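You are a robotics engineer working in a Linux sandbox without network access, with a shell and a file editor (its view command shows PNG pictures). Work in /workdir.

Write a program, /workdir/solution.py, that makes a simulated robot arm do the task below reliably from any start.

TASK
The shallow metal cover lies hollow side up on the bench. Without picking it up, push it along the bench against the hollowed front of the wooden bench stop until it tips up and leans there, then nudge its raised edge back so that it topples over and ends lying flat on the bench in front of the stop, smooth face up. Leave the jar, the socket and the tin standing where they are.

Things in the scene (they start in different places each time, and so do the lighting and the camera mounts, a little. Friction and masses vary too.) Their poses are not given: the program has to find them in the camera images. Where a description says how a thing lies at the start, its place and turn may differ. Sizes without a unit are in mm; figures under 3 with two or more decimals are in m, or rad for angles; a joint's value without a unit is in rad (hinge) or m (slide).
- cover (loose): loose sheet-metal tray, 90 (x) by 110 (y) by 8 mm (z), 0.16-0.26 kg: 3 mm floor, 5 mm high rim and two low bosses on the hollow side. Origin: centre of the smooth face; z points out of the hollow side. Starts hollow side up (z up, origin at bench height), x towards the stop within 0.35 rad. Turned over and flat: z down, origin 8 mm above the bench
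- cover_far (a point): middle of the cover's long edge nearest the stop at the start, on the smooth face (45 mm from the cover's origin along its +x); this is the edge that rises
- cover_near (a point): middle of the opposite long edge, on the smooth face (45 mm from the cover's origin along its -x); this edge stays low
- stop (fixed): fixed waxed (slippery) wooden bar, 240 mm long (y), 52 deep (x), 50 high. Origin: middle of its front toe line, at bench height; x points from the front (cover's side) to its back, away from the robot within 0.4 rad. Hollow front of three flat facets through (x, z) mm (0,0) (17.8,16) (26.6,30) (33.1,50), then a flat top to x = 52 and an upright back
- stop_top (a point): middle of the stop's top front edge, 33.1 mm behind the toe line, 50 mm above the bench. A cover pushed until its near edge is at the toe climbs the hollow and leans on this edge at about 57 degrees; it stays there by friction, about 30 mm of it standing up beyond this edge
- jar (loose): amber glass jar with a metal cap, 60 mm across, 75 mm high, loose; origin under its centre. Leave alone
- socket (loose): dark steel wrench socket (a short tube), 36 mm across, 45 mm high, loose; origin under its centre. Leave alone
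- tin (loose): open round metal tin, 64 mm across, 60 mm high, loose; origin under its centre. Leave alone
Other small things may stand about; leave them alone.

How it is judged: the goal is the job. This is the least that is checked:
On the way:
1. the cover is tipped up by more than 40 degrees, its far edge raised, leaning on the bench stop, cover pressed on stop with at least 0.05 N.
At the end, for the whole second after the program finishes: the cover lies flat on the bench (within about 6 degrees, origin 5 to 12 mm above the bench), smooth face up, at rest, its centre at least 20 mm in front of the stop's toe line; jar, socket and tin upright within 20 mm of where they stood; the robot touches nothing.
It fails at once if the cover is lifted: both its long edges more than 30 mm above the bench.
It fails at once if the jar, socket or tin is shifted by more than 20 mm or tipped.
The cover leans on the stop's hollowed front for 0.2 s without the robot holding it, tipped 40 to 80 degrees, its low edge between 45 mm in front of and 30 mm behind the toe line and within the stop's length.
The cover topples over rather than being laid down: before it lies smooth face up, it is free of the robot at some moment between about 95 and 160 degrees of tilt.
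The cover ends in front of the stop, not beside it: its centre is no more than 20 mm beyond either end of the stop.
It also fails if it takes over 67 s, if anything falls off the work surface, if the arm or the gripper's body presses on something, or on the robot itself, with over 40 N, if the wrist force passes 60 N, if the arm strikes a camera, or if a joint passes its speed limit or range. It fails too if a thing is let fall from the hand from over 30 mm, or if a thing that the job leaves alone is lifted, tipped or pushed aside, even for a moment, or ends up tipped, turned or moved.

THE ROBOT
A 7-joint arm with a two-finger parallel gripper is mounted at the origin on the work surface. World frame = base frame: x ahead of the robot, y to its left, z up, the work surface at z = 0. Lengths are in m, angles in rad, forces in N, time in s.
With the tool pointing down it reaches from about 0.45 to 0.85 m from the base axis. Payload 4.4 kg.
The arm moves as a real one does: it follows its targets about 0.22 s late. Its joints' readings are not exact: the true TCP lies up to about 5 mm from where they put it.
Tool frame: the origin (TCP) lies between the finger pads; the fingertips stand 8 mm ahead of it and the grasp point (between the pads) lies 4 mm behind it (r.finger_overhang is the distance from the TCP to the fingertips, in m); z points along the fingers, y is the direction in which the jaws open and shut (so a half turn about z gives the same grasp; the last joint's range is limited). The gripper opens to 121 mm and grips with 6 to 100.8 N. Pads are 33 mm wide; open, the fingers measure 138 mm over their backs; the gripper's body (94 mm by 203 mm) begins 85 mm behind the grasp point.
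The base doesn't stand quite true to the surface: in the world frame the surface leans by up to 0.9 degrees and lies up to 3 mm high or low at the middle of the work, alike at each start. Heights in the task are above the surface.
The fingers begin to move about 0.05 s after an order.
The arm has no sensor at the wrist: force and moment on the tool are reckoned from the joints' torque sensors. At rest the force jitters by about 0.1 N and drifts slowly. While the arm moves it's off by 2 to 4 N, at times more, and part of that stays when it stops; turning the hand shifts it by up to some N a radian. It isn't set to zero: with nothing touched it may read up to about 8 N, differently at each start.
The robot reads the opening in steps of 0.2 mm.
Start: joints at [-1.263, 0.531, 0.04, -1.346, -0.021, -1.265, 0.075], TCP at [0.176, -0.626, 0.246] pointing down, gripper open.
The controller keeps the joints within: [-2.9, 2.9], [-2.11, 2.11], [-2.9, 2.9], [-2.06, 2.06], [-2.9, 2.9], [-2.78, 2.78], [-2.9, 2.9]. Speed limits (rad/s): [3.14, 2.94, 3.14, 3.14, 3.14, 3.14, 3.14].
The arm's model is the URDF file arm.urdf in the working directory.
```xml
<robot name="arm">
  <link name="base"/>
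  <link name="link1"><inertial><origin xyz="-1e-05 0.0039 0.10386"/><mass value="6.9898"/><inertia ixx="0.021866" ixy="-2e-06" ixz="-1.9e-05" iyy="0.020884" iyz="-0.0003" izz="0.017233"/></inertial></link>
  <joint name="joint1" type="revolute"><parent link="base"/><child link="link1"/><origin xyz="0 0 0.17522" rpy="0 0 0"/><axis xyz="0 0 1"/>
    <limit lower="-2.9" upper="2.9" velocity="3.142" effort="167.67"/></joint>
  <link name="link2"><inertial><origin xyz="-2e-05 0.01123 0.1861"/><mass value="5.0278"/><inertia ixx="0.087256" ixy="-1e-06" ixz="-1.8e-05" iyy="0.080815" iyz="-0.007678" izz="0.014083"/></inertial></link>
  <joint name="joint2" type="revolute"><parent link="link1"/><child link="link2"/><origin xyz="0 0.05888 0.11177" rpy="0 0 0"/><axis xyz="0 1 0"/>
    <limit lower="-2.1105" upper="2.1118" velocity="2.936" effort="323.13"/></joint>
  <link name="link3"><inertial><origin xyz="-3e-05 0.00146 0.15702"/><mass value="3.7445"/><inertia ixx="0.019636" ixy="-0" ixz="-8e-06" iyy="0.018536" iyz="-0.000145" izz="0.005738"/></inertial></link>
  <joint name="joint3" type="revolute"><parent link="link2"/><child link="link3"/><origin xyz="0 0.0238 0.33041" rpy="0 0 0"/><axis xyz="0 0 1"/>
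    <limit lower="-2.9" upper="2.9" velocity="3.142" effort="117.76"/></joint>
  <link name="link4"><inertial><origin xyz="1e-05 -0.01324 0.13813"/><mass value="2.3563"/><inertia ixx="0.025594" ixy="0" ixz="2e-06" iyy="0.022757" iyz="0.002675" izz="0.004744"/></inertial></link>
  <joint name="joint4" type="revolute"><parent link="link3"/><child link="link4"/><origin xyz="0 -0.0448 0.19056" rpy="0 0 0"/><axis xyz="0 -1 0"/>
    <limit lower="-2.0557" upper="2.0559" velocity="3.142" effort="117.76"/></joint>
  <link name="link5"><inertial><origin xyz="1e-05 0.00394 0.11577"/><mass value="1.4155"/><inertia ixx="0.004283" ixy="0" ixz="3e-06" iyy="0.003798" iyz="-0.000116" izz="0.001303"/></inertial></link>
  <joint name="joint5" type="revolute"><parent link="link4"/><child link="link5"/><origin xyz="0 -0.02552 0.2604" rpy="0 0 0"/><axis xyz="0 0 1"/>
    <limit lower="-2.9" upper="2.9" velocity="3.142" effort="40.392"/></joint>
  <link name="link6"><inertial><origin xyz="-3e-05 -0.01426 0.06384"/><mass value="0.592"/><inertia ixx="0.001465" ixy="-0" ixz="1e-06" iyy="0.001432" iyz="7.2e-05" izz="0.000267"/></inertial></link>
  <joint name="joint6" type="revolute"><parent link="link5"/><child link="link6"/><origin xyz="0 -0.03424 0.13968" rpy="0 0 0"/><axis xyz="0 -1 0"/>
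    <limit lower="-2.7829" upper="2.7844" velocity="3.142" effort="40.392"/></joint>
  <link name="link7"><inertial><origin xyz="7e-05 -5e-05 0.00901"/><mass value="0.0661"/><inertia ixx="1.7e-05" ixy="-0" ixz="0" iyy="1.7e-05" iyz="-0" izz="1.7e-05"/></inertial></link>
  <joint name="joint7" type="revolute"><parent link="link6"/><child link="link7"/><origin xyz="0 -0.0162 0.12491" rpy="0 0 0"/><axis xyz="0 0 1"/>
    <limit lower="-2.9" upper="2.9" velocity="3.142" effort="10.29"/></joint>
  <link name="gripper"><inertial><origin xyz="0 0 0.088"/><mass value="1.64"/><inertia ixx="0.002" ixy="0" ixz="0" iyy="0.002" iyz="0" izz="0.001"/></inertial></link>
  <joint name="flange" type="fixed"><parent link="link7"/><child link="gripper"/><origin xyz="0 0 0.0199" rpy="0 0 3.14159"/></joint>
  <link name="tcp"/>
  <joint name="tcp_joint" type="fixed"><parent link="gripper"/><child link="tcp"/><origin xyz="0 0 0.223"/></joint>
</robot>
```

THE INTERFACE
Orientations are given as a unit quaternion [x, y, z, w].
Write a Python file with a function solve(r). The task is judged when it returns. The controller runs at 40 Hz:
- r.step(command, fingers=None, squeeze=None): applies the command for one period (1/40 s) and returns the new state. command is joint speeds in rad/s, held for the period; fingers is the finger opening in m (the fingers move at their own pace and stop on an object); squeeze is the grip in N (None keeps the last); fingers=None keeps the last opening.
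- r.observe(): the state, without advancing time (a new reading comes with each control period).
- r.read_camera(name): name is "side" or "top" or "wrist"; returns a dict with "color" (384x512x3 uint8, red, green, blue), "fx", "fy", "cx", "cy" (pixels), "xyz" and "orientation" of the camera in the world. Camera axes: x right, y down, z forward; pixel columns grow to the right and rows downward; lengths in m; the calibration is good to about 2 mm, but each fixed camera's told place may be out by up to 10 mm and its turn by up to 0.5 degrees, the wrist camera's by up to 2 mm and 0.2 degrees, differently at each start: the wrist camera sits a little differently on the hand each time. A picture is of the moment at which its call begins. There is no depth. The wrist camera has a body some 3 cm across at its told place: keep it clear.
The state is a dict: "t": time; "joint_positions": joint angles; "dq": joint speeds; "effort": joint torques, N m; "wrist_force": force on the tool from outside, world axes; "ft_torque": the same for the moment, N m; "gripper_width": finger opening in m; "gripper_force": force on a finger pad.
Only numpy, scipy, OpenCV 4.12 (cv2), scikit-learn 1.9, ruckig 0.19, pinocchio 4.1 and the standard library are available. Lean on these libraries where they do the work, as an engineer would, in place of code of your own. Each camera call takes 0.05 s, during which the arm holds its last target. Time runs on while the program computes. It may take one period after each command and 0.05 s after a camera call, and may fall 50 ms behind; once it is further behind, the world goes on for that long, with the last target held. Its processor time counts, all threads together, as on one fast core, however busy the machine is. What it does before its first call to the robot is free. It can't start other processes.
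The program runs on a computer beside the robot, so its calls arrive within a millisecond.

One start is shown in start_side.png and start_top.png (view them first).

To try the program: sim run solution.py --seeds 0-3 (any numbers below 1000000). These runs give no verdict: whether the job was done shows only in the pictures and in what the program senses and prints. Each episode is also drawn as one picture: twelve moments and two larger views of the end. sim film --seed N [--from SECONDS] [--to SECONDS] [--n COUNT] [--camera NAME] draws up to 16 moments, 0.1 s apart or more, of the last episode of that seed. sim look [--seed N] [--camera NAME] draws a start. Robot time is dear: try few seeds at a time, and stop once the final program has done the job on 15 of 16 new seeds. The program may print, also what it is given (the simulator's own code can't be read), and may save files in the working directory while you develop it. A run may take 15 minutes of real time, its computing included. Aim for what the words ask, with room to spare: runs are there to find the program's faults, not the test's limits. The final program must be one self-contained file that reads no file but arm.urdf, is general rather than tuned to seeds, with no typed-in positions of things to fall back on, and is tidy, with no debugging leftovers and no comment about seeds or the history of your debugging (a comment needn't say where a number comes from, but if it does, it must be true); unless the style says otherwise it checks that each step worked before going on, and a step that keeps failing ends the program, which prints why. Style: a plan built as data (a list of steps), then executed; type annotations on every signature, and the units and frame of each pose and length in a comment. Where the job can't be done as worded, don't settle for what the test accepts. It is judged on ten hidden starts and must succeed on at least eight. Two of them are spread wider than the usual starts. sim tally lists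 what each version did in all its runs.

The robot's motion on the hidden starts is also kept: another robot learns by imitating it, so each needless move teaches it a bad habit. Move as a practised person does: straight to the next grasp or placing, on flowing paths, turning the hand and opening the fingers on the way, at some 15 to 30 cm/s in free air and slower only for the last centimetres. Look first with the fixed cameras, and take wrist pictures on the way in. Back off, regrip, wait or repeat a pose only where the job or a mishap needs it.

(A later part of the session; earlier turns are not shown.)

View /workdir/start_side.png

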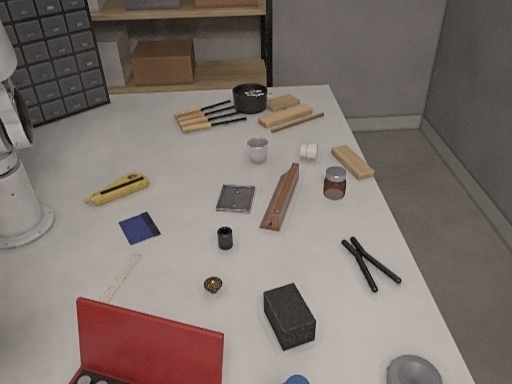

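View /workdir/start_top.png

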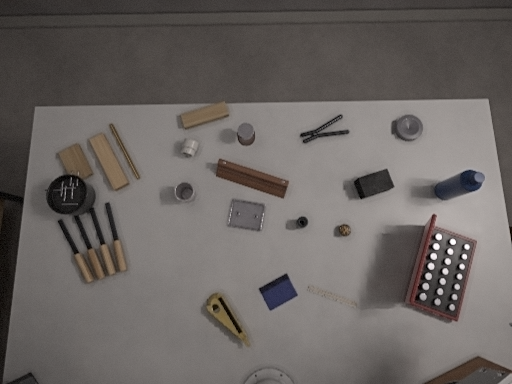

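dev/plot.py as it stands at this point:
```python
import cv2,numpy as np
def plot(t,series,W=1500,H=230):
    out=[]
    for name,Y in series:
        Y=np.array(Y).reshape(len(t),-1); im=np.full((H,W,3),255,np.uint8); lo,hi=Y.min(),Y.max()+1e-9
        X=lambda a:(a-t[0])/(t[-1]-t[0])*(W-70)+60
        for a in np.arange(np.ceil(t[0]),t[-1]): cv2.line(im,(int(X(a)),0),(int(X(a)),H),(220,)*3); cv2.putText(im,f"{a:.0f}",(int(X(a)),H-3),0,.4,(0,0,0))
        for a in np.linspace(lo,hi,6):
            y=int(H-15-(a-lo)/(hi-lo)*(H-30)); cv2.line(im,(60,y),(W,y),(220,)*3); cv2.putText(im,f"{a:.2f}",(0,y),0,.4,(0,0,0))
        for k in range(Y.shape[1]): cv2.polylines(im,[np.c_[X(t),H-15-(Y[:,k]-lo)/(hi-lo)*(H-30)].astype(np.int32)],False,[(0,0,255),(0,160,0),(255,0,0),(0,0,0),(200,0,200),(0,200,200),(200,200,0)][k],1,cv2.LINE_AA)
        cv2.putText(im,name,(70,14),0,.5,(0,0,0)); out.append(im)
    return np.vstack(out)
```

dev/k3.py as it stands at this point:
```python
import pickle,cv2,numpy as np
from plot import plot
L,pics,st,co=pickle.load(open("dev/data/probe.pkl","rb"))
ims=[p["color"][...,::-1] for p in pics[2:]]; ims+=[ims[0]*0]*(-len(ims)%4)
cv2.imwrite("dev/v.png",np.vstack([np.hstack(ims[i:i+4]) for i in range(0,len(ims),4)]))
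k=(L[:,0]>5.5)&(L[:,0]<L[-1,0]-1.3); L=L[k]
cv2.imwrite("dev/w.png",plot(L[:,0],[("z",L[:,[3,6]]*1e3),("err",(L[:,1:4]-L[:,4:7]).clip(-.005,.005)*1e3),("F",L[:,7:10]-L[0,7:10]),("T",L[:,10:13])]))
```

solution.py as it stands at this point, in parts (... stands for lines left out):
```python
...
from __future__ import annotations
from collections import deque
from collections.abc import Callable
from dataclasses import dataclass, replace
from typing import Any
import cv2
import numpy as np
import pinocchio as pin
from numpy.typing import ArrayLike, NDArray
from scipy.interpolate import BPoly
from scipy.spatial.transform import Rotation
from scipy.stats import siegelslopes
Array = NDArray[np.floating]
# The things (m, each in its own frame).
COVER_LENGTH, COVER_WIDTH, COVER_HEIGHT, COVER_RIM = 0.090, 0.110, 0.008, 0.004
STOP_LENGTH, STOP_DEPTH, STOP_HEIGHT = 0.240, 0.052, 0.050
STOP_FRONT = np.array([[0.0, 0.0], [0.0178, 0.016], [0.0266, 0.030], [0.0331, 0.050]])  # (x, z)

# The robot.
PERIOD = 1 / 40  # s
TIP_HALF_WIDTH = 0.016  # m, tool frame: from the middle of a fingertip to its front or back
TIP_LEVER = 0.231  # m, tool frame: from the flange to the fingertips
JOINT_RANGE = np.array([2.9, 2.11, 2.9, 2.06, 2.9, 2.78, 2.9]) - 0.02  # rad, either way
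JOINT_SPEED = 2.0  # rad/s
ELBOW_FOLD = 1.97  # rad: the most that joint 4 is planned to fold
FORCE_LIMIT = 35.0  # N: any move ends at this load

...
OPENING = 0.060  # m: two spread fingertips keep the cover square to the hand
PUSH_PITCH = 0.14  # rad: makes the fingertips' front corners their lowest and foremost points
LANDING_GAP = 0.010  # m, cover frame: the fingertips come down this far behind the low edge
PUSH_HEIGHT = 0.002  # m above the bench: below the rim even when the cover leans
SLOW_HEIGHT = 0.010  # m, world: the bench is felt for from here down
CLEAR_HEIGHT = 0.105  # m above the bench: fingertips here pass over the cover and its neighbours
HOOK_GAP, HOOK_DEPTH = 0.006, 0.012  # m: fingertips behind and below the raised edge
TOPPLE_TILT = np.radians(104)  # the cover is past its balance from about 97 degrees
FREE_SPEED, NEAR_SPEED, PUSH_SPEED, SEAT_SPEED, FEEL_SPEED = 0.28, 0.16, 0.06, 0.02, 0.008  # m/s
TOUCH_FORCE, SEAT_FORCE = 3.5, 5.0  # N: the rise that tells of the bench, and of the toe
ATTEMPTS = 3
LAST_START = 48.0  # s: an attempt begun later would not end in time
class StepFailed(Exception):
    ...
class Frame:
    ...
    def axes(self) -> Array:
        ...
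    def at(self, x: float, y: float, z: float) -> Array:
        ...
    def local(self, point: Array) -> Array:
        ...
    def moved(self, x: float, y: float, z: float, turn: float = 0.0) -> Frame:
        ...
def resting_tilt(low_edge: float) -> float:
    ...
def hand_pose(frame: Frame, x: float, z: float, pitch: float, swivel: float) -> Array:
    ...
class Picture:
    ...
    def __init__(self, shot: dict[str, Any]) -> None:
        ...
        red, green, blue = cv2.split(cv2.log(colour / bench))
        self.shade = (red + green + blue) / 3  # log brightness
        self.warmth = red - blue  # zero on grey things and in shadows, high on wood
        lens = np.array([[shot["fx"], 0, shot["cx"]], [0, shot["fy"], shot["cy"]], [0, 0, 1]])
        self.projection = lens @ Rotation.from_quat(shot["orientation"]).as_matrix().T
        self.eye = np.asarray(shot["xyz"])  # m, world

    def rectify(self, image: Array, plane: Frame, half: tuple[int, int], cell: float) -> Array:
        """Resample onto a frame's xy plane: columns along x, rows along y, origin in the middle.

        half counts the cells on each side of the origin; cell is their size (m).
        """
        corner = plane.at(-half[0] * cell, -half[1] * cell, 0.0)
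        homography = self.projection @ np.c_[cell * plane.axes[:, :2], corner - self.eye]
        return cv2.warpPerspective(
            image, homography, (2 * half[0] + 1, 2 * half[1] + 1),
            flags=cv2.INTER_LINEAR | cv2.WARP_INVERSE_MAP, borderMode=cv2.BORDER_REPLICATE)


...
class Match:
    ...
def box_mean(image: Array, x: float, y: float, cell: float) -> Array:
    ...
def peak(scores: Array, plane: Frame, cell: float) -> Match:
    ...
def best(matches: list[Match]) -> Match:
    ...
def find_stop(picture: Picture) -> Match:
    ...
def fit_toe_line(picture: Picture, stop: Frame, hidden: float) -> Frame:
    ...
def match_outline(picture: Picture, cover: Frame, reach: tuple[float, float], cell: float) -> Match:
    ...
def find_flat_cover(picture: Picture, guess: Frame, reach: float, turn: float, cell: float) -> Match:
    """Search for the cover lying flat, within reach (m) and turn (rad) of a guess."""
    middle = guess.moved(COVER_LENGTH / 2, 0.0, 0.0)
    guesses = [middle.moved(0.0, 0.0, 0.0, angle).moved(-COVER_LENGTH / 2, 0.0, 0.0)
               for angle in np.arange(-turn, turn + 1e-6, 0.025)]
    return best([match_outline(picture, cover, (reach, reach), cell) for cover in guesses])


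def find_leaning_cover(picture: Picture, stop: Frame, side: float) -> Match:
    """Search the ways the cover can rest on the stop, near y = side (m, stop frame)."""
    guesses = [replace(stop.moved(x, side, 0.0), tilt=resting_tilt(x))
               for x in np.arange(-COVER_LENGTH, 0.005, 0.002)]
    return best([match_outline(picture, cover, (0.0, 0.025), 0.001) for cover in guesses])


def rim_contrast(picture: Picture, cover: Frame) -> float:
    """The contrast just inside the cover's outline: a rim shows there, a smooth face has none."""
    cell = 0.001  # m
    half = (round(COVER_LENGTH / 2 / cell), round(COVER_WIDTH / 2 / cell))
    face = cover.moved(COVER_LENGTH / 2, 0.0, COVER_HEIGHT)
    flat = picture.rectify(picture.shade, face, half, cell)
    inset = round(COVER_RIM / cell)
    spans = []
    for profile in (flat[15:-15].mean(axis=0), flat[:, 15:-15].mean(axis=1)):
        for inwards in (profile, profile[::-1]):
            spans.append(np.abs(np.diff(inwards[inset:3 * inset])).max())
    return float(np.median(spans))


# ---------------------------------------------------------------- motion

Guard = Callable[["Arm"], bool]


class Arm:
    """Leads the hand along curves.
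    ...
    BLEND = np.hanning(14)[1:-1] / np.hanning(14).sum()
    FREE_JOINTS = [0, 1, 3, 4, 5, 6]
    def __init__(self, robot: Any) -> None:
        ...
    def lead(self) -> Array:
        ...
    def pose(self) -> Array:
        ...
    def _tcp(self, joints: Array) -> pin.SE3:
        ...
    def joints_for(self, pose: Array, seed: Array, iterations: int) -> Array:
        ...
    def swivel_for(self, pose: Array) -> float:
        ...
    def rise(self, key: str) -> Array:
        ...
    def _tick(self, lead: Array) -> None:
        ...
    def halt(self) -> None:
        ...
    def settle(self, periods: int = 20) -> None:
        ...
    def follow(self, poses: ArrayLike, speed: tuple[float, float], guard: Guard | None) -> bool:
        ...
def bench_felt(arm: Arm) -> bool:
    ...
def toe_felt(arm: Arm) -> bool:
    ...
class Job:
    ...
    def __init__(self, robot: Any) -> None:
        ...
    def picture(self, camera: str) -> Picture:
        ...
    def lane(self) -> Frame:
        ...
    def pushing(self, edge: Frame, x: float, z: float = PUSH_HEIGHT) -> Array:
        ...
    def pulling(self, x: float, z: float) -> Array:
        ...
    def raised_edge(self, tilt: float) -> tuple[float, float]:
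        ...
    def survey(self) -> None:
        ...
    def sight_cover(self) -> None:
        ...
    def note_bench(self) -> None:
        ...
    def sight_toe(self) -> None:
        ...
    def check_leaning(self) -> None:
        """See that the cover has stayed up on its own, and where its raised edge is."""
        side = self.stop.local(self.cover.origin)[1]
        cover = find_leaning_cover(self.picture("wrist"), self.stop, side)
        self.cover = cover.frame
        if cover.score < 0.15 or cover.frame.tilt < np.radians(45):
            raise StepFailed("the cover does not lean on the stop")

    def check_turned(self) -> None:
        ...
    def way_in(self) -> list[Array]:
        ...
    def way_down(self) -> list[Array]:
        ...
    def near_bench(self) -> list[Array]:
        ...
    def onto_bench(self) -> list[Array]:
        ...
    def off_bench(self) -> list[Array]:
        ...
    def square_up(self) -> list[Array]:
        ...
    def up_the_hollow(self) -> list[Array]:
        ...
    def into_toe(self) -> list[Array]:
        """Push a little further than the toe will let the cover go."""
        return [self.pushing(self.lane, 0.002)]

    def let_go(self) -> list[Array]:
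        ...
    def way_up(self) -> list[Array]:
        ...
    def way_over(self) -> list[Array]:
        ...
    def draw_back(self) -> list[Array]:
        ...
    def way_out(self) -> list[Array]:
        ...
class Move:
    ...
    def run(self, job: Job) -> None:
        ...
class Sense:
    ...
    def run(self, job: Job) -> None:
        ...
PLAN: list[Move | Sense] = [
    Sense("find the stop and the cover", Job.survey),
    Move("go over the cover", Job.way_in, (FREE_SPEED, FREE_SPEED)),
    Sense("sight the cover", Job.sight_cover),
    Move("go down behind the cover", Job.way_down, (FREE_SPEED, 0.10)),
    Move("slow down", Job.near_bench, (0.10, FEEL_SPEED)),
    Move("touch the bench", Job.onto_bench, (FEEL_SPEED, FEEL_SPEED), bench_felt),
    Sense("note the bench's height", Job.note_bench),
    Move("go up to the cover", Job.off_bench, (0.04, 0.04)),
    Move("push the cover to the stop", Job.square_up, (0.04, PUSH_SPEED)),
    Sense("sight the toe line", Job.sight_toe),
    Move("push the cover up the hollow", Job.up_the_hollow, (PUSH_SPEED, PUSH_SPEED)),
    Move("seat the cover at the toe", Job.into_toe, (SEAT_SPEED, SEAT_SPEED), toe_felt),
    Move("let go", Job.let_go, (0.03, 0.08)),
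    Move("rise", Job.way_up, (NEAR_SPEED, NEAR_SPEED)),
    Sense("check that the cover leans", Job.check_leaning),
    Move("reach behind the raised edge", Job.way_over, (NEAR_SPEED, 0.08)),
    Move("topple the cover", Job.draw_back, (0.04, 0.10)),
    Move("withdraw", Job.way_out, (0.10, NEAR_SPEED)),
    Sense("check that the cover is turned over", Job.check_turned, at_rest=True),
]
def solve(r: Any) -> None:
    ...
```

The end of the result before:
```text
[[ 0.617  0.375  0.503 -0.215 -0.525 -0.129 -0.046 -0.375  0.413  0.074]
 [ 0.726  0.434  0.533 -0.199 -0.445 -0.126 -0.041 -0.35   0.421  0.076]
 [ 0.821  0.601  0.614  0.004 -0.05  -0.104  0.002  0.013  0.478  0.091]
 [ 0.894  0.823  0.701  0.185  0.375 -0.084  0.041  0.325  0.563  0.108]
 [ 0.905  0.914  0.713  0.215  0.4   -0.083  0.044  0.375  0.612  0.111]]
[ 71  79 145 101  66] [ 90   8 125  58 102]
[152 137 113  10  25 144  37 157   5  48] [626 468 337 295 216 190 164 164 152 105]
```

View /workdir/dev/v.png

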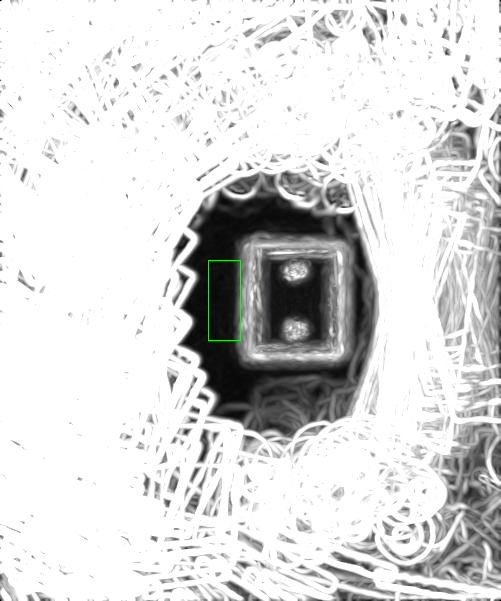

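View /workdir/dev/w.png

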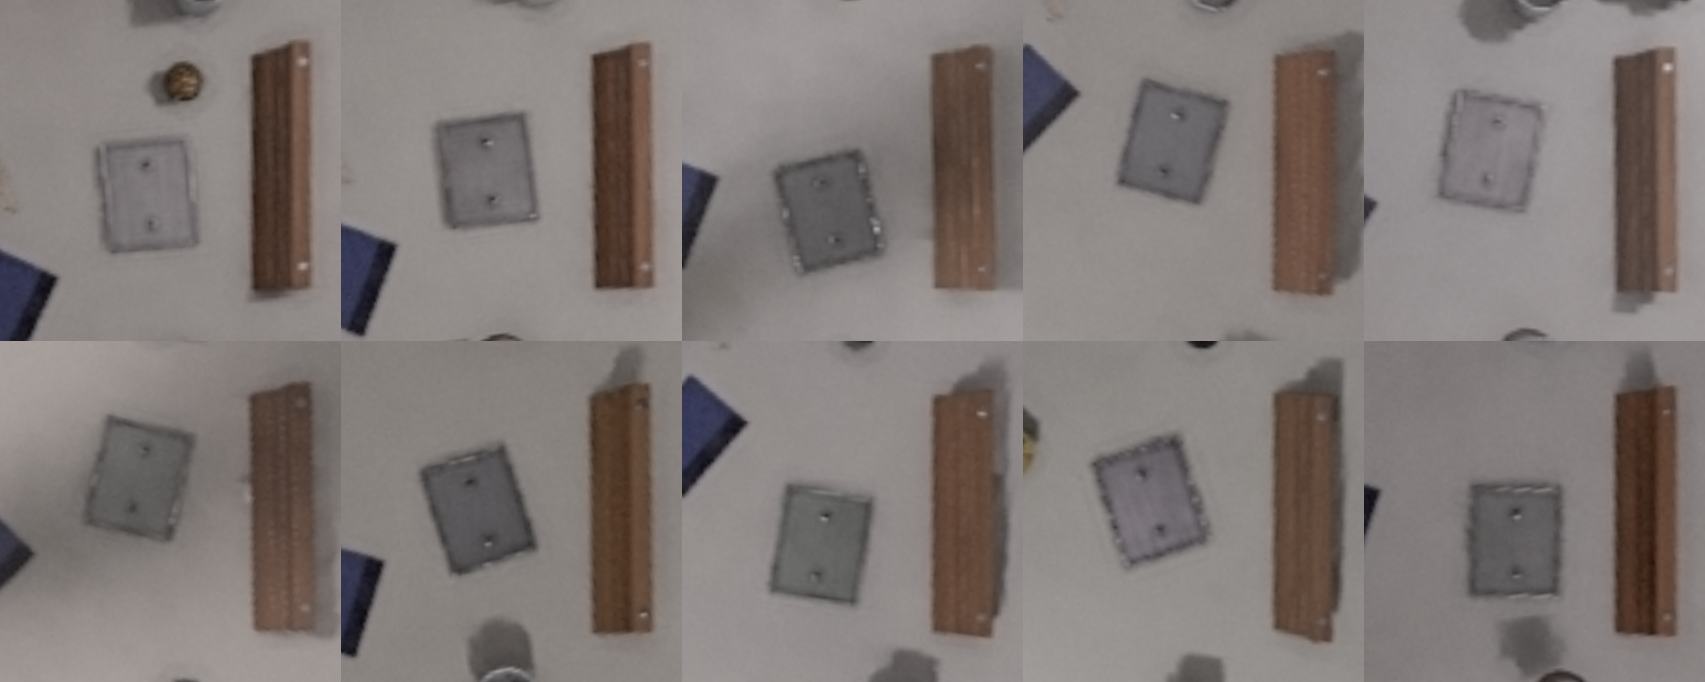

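```bash
cd /workdir; cat > dev/logged.py <<'E'
import sys,pickle,time,numpy as np
sys.path.insert(0,".")
import solution as S
class Wrap:
    def __init__(s,r): s.r=r; s.finger_overhang=r.finger_overhang; s.states=[]; s.pics=[]; s.step_name=""
    def observe(s): return s.r.observe()
    def step(s,*a,**k):
        st=s.r.step(*a,**k); s.states.append((s.step_name,st,np.array(a[0]))); return st
    def read_camera(s,n):
        c=s.r.read_camera(n); s.pics.append((s.step_name,n,c,dict(s.job.__dict__,robot=None,arm=None),s.job.arm.pose)); return c
def solve(r):
    w=Wrap(r); notes=[]
    for cls in (S.Move,S.Sense):
        def mk(orig):
            def run(self,job):
                w.step_name=self.name; w.job=job
                try: return orig(self,job)
                finally:
                    if hasattr(job,"stop") and (self.name.split()[0] in ("find","sight","note","seat","check")):
                        print(f"{r.observe()['t']:5.2f} {self.name[:22]:22} stop",(job.stop.origin*1e3).round(1),round(job.stop.yaw,3),"cover",(job.stop.local(job.cover.origin)[:2]*1e3).round(1),round(job.cover.yaw-job.stop.yaw,2),round(np.degrees(job.cover.tilt)),"hand",(job.stop.local(job.arm.pose[:3])*1e3).round(1),*notes); notes.clear()
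            return run
        cls.run=mk(cls.run)
    for fn in ("find_flat_cover","find_leaning_cover","rim_contrast"):
        def mk(f):
            def g(*a,**k):
                o=f(*a,**k); notes.append(round(getattr(o,"score",o),3)); return o
            return g
        setattr(S,fn,mk(getattr(S,fn)))
    try: S.solve(w)
    finally:
        pickle.dump((w.states,w.pics),open(f"dev/data/r{time.time_ns()}.pkl","wb"))
E
cat > dev/show.py <<'E'
import sys; sys.path.insert(0,".")
from solution import *
from plot import plot
import pickle,glob
n=int(sys.argv[1]); files=sorted(glob.glob("dev/data/r*.pkl"))[-n:]
m=pin.buildModelFromUrdf("arm.urdf"); d=m.createData(); f=m.getFrameId("tcp")
rows=[];pl=[]
for fn in files:
    st,pics=pickle.load(open(fn,"rb"))
    ims=[p[2]["color"][:280,:,::-1] for p in pics if p[1]=="wrist"][:4]; ims+=[np.zeros((280,512,3),np.uint8)]*(4-len(ims)); rows.append(np.hstack(ims))
    t=np.array([s[1]["t"] for s in st]); P=[]
    for s in st:
        pin.framesForwardKinematics(m,d,s[1]["joint_positions"]); T=d.oMf[f]; P.append(T.translation+.008*T.rotation[:,2])
    P=np.array(P); F=np.array([s[1]["wrist_force"] for s in st]); M=np.array([s[1]["ft_torque"] for s in st]); stop=pics[-1][3]["stop"]
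    F=(F-F[0])@stop.axes; M=(M-M[0])@stop.axes/.231
    if n==1:
        L=stop.local(P)*1e3
        pl.append(plot(t,[("speed",np.linalg.norm(np.gradient(P,t,axis=0),axis=1)),("xyz",L.clip(-250,250)),("z",L[:,2].clip(-1,10)),("F, My/l",np.c_[F,M[:,1]])]))
        im=np.full((400,1500,3),255,np.uint8); px=lambda a:np.c_[700+2.5*a[:,0],390-2.5*a[:,1]].astype(np.int32)
        cv2.polylines(im,[px(np.r_[STOP_FRONT*1e3,[[52,50],[52,0]]]),px(np.array([[0,0],[49.5,75],[42.8,79.4],[-6.7,4.4]]))],True,(0,100,200))
        for o,c in ((-16,(255,0,0)),(16,(0,0,255))): cv2.polylines(im,[px(L[:,[0,2]]+[o,0])],False,c)
        pl.append(im)
    else: pl.append(plot(t,[("F, My/l",np.c_[F,M[:,1]])],H=170))
cv2.imwrite("dev/v.png",np.vstack(rows)); cv2.imwrite("dev/w.png",np.vstack(pl))
E
sim run dev/logged.py --seeds 2; python3 dev/show.py 1
```

View /workdir/dev/v.png

View /workdir/dev/w.png

```text
seed 2: ran (10.17 s)
  peaks (forces smoothed over 0.04 s; joint_speed as a share of its limit): {'wrist_N': 13.34, 'joint_speed': 0.25}
  printed:
     0.05 find the stop and the  stop [596.2  -3.    0. ] -0.325 cover [-146.3   30.6] -0.3 0 hand [-199.7 -724.1  238.2] 0.839
     2.85 sight the cover        stop [580.   -9.5   0. ] -0.325 cover [-146.    31.7] -0.32 0 hand [-156.   -45.2  166.4] 0.944
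     5.28 note the bench's heigh stop [580.   -9.5   0.9] -0.325 cover [-146.    31.7] -0.32 0 hand [-170.    40.1    2.2]
     7.03 sight the toe line     stop [578.7  -9.    0.9] -0.329 cover [-0. 20.] 0.0 0 hand [-108.9   21.4    4.4]
     8.88 seat the cover at the  stop [578.7  -9.    0.9] -0.329 cover [-0. 20.] 0.0 0 hand [-21.   20.2   4.4]
    Could not seat the cover at the toe: no contact was felt.
seed 2 drawn, picture: /workdir/pics/film_6_2.png
1 run
```

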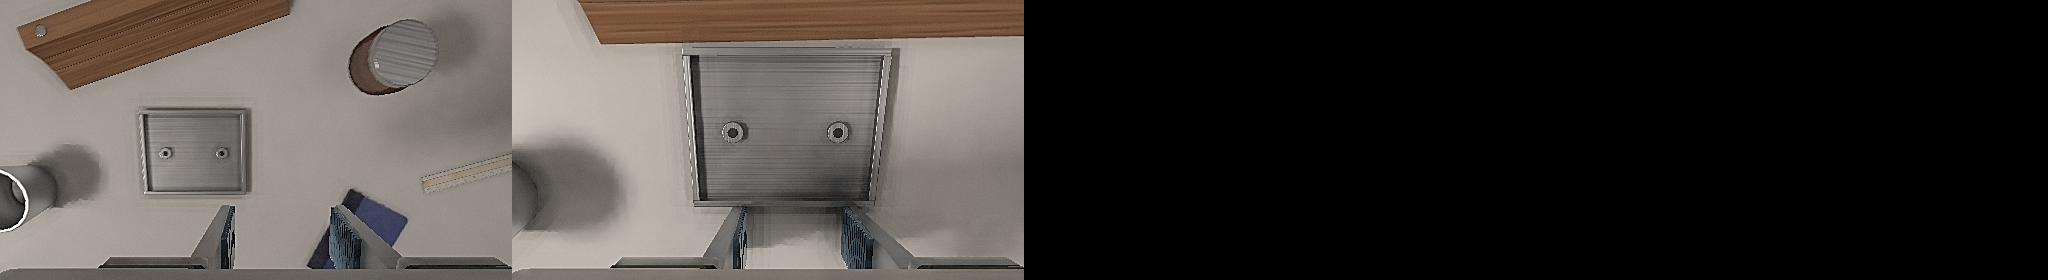

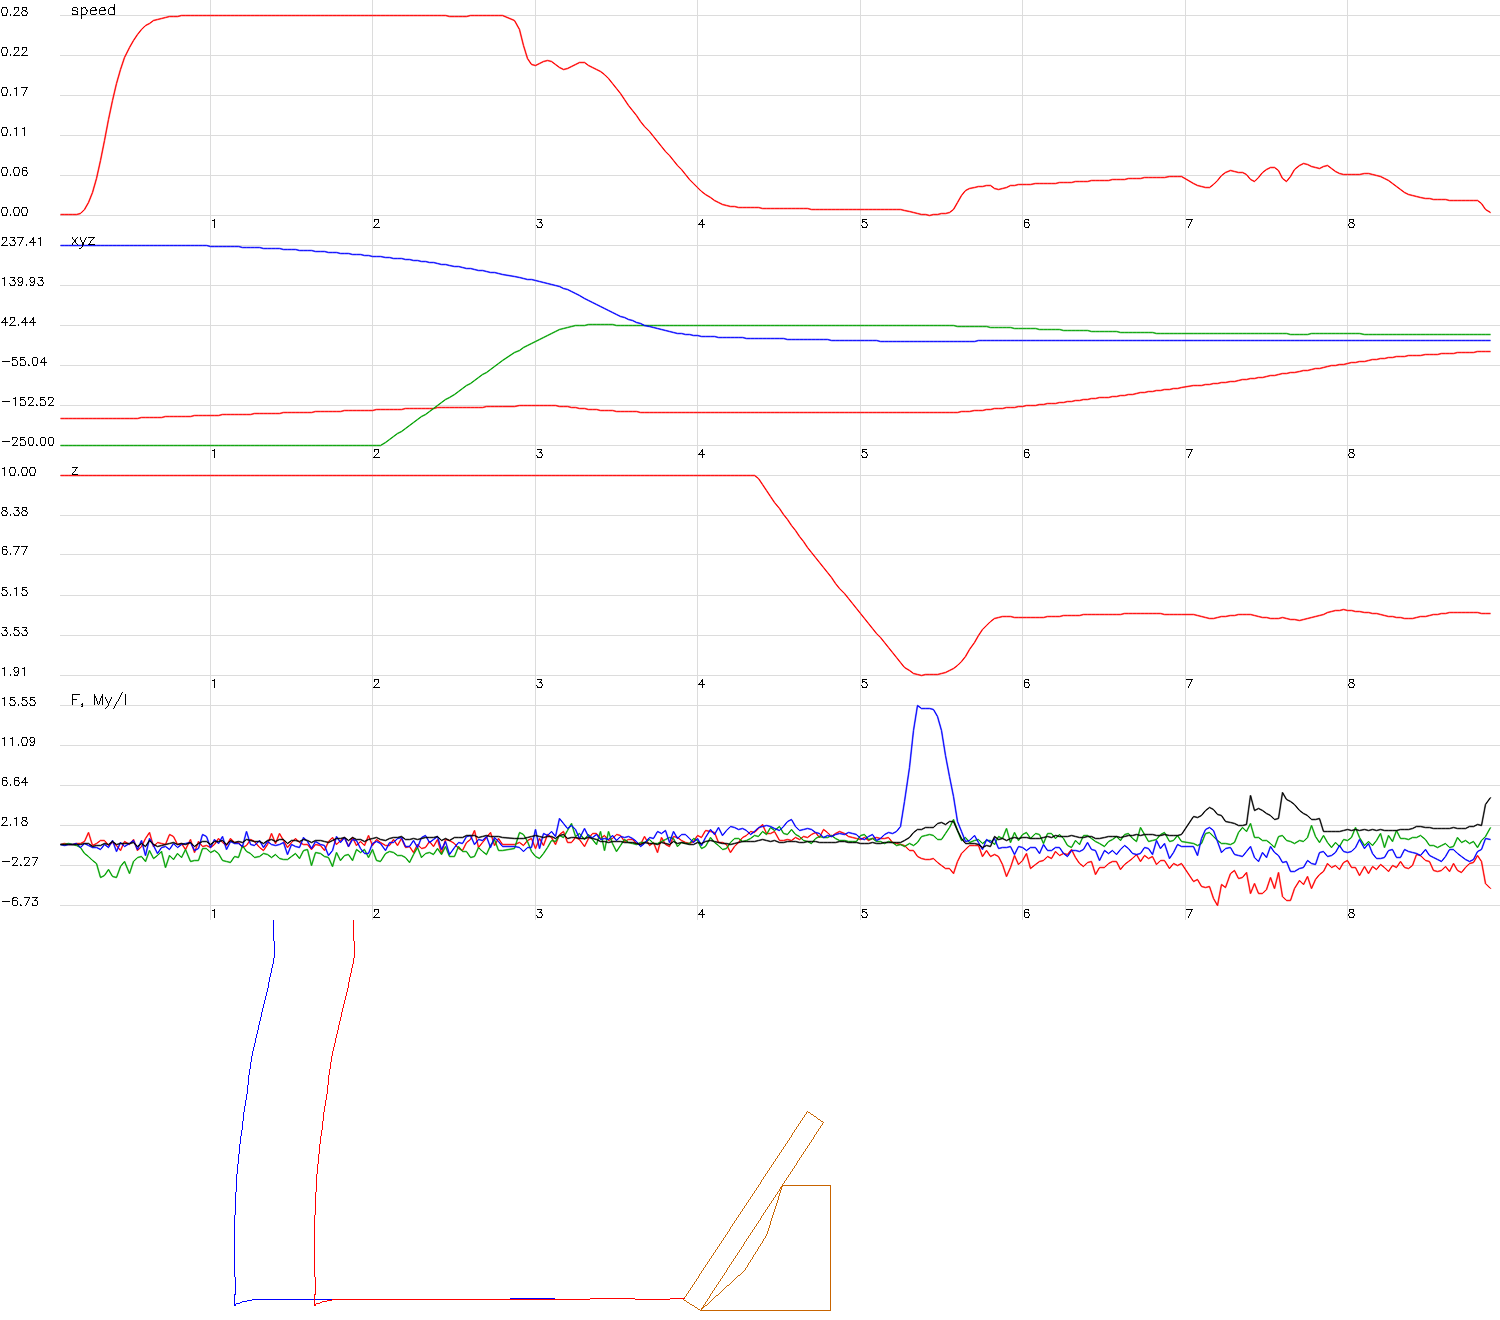

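```bash
cd /workdir; sed -i 's/return \[self.pushing(self.lane, 0.002)\]/return [self.pushing(self.lane, 0.010)]/; s/^TIP_HALF_WIDTH = 0.016/TIP_HALF_WIDTH = 0.015/' solution.py; sim run dev/logged.py --seeds 2; python3 dev/show.py 1
```

View /workdir/dev/v.png

View /workdir/dev/w.png

```text
seed 2: ran (10.9 s)
  peaks (forces smoothed over 0.04 s; joint_speed as a share of its limit): {'wrist_N': 14.84, 'joint_speed': 0.25}
  printed:
     0.05 find the stop and the  stop [596.2  -3.    0. ] -0.325 cover [-146.3   30.6] -0.3 0 hand [-199.7 -724.1  238.2] 0.839
     2.85 sight the cover        stop [580.   -9.5   0. ] -0.325 cover [-146.    31.7] -0.32 0 hand [-156.   -45.2  166.4] 0.944
     5.28 note the bench's heigh stop [580.   -9.5   1. ] -0.325 cover [-146.    31.7] -0.32 0 hand [-169.1   39.8    2.1]
     7.03 sight the toe line     stop [578.7  -9.    1. ] -0.329 cover [-0. 20.] 0.0 0 hand [-107.8   21.4    4.2]
     8.88 seat the cover at the  stop [578.7  -9.    1. ] -0.329 cover [-0. 20.] 0.0 0 hand [-20.9  20.2   4.2]
     9.60 check that the cover l stop [578.7  -9.    1. ] -0.329 cover [-70.  -3.] 0.0 11 hand [-29.4  19.7  22.5] 0.297
    Could not check that the cover leans: the cover does not lean on the stop.
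seed 2 drawn, picture: /workdir/pics/film_7_2.png
1 run
```

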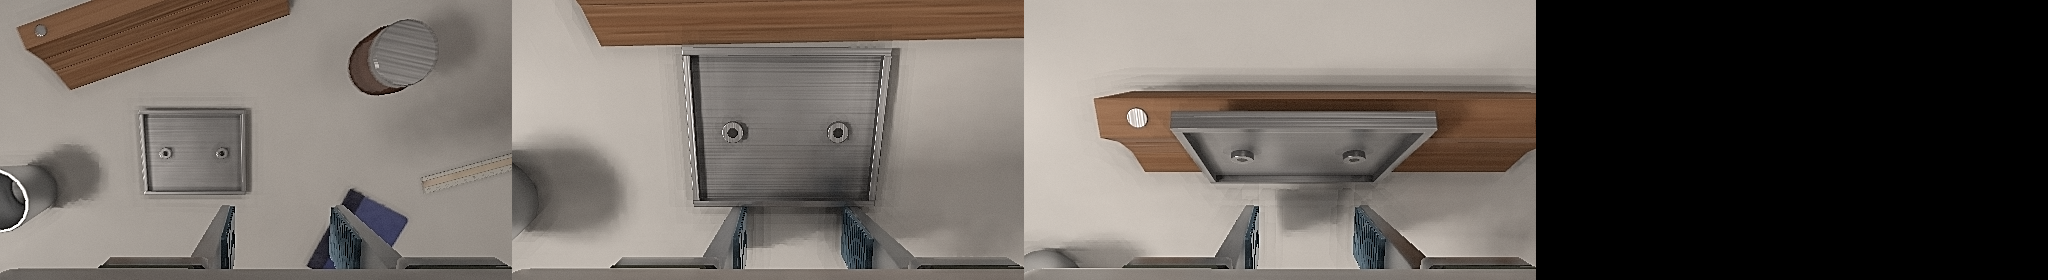

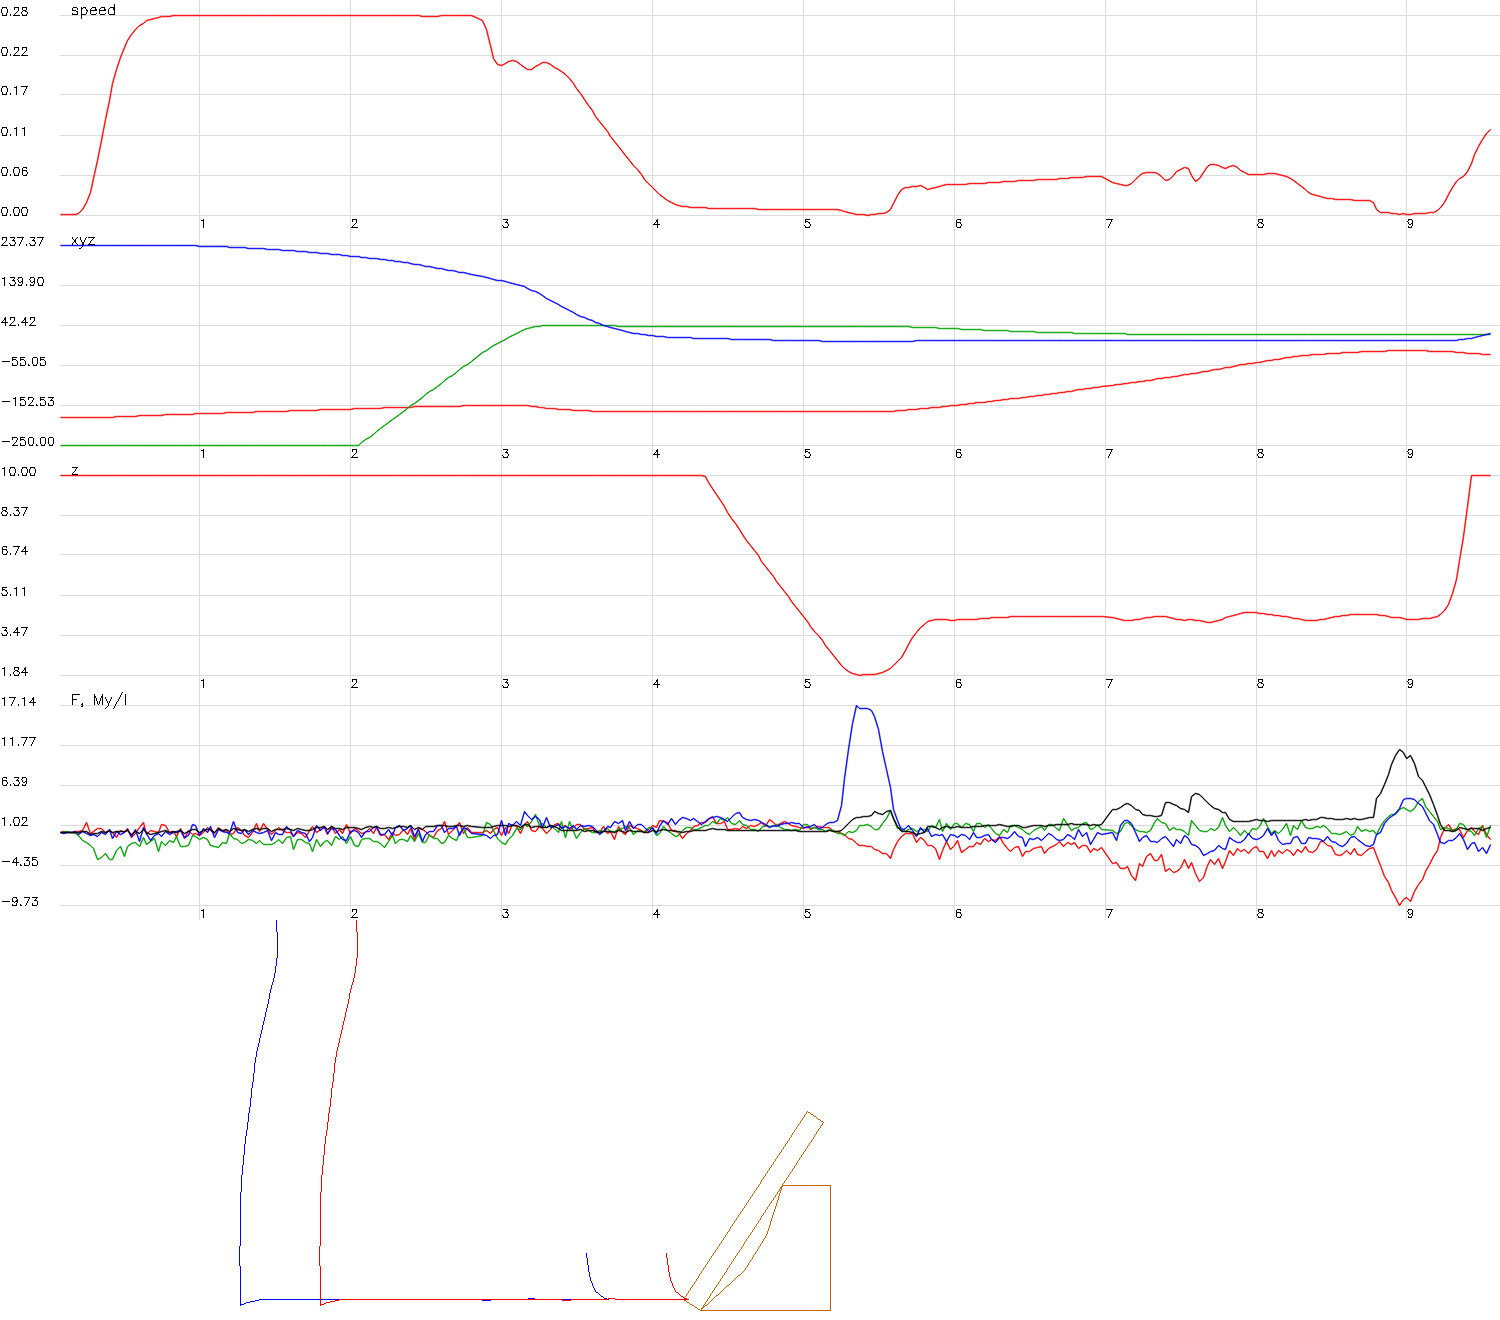

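```bash
cd /workdir; python3 - <<'E'
s=open("solution.py").read()
a=s.index("def find_leaning_cover"); b=s.index("def rim_contrast")
s=s[:a]+'''def find_leaning_cover(picture: Picture, stop: Frame, side: float) -> Match:
    """Search the ways the cover can rest on the stop, near y = side (m, stop frame).

    The score is the correlation between where the cover would hide the wood and where it is grey.
    """
    bar = picture.silhouette(stop, STOP_CORNERS)
    grey = -picture.warmth[bar]
    grey = (grey - grey.mean()) / (grey.std() + 1e-6)

    def fit(x: float, y: float) -> Match:
        """The fit with the middle of the low edge at (x, y) (m, stop frame)."""
        cover = replace(stop.moved(x, y, 0.0), tilt=resting_tilt(x))
        hidden = picture.silhouette(cover, COVER_CORNERS)[bar]
        return Match(float(grey @ hidden) / (hidden.size * hidden.std() + 1e-6), cover)

    x, y = 0.0, side
    for _ in range(2):
        y = max(side + np.arange(-0.02, 0.021, 0.002), key=lambda y: fit(x, y).score)
        x = max(np.arange(-0.070, 0.001, 0.002), key=lambda x: fit(x, y).score)
    return fit(x, y)


'''+s[b:]
s=s.replace('''    def rectify(''','''    def silhouette(self, frame: Frame, corners: Array) -> NDArray[np.bool_]:
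        """The pixels covered by the convex body with these corners (m, in the frame)."""
        rays = (frame.origin + corners @ frame.axes.T - self.eye) @ self.projection.T
        pixels = np.round(rays[:, :2] / rays[:, 2:]).astype(np.int32)
        mask = np.zeros(self.shade.shape, np.uint8)
        return cv2.fillConvexPoly(mask, cv2.convexHull(pixels), 1).view(bool)

    def rectify(''')
s=s.replace('''# (x, z)

''','''# (x, z)
STOP_CORNERS = np.array([(x, y, z) for x, z in (*STOP_FRONT, (STOP_DEPTH, STOP_HEIGHT))
                         for y in (-STOP_LENGTH / 2, STOP_LENGTH / 2)])
COVER_CORNERS = np.array([(x, y, z) for x in (0.0, COVER_LENGTH) for z in (0.0, COVER_HEIGHT)
                          for y in (-COVER_WIDTH / 2, COVER_WIDTH / 2)])

''',1)
s=s.replace("cover.score < 0.15 or cover.frame.tilt","cover.score < 0.5 or cover.frame.tilt")
open("solution.py","w").write(s)
E
cat > dev/k6.py <<'E'
import sys; sys.path.insert(0,".")
from solution import *
import pickle,glob,time
st,pics=pickle.load(open(sorted(glob.glob("dev/data/r*.pkl"))[-1],"rb"))
def t(c,stop,side):
    t0=time.process_time(); m=find_leaning_cover(Picture(c),stop,side); print(round(m.score,2),stop.local(m.frame.origin).round(3),np.degrees(m.frame.tilt).round(),round(time.process_time()-t0,3))
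t(pics[-1][2],pics[-1][3]["stop"],.02); t(pics[-2][2],pics[-1][3]["stop"],.02)
L,pp,s,co=pickle.load(open("dev/data/probe.pkl","rb"))
stop=Frame(np.r_[s[:2],0],s[2]); y=stop.local(np.r_[co[:2],0])[1]
stop=fit_toe_line(Picture(pp[7]),stop,y); print(stop)
for i in (7,8,9,11,12): t(pp[i],stop,y)
E
python3 dev/k6.py
```

```text
0.9 [-0.004  0.024  0.   ] 53.0 0.051
0.47 [0.   0.04 0.  ] 180.0 0.04
Frame(origin=array([0.59975926, 0.02810297, 0.        ]), yaw=np.float64(0.350567359465541), tilt=0.0)
0.41 [-0.07  -0.019  0.   ] 11.0 0.044
0.83 [-0.02  -0.021  0.   ] 43.0 0.046
0.8 [-0.002 -0.023  0.   ] 55.0 0.041
0.82 [-0.002 -0.023  0.   ] 55.0 0.043
0.81 [-0.008 -0.023  0.   ] 51.0 0.032
```

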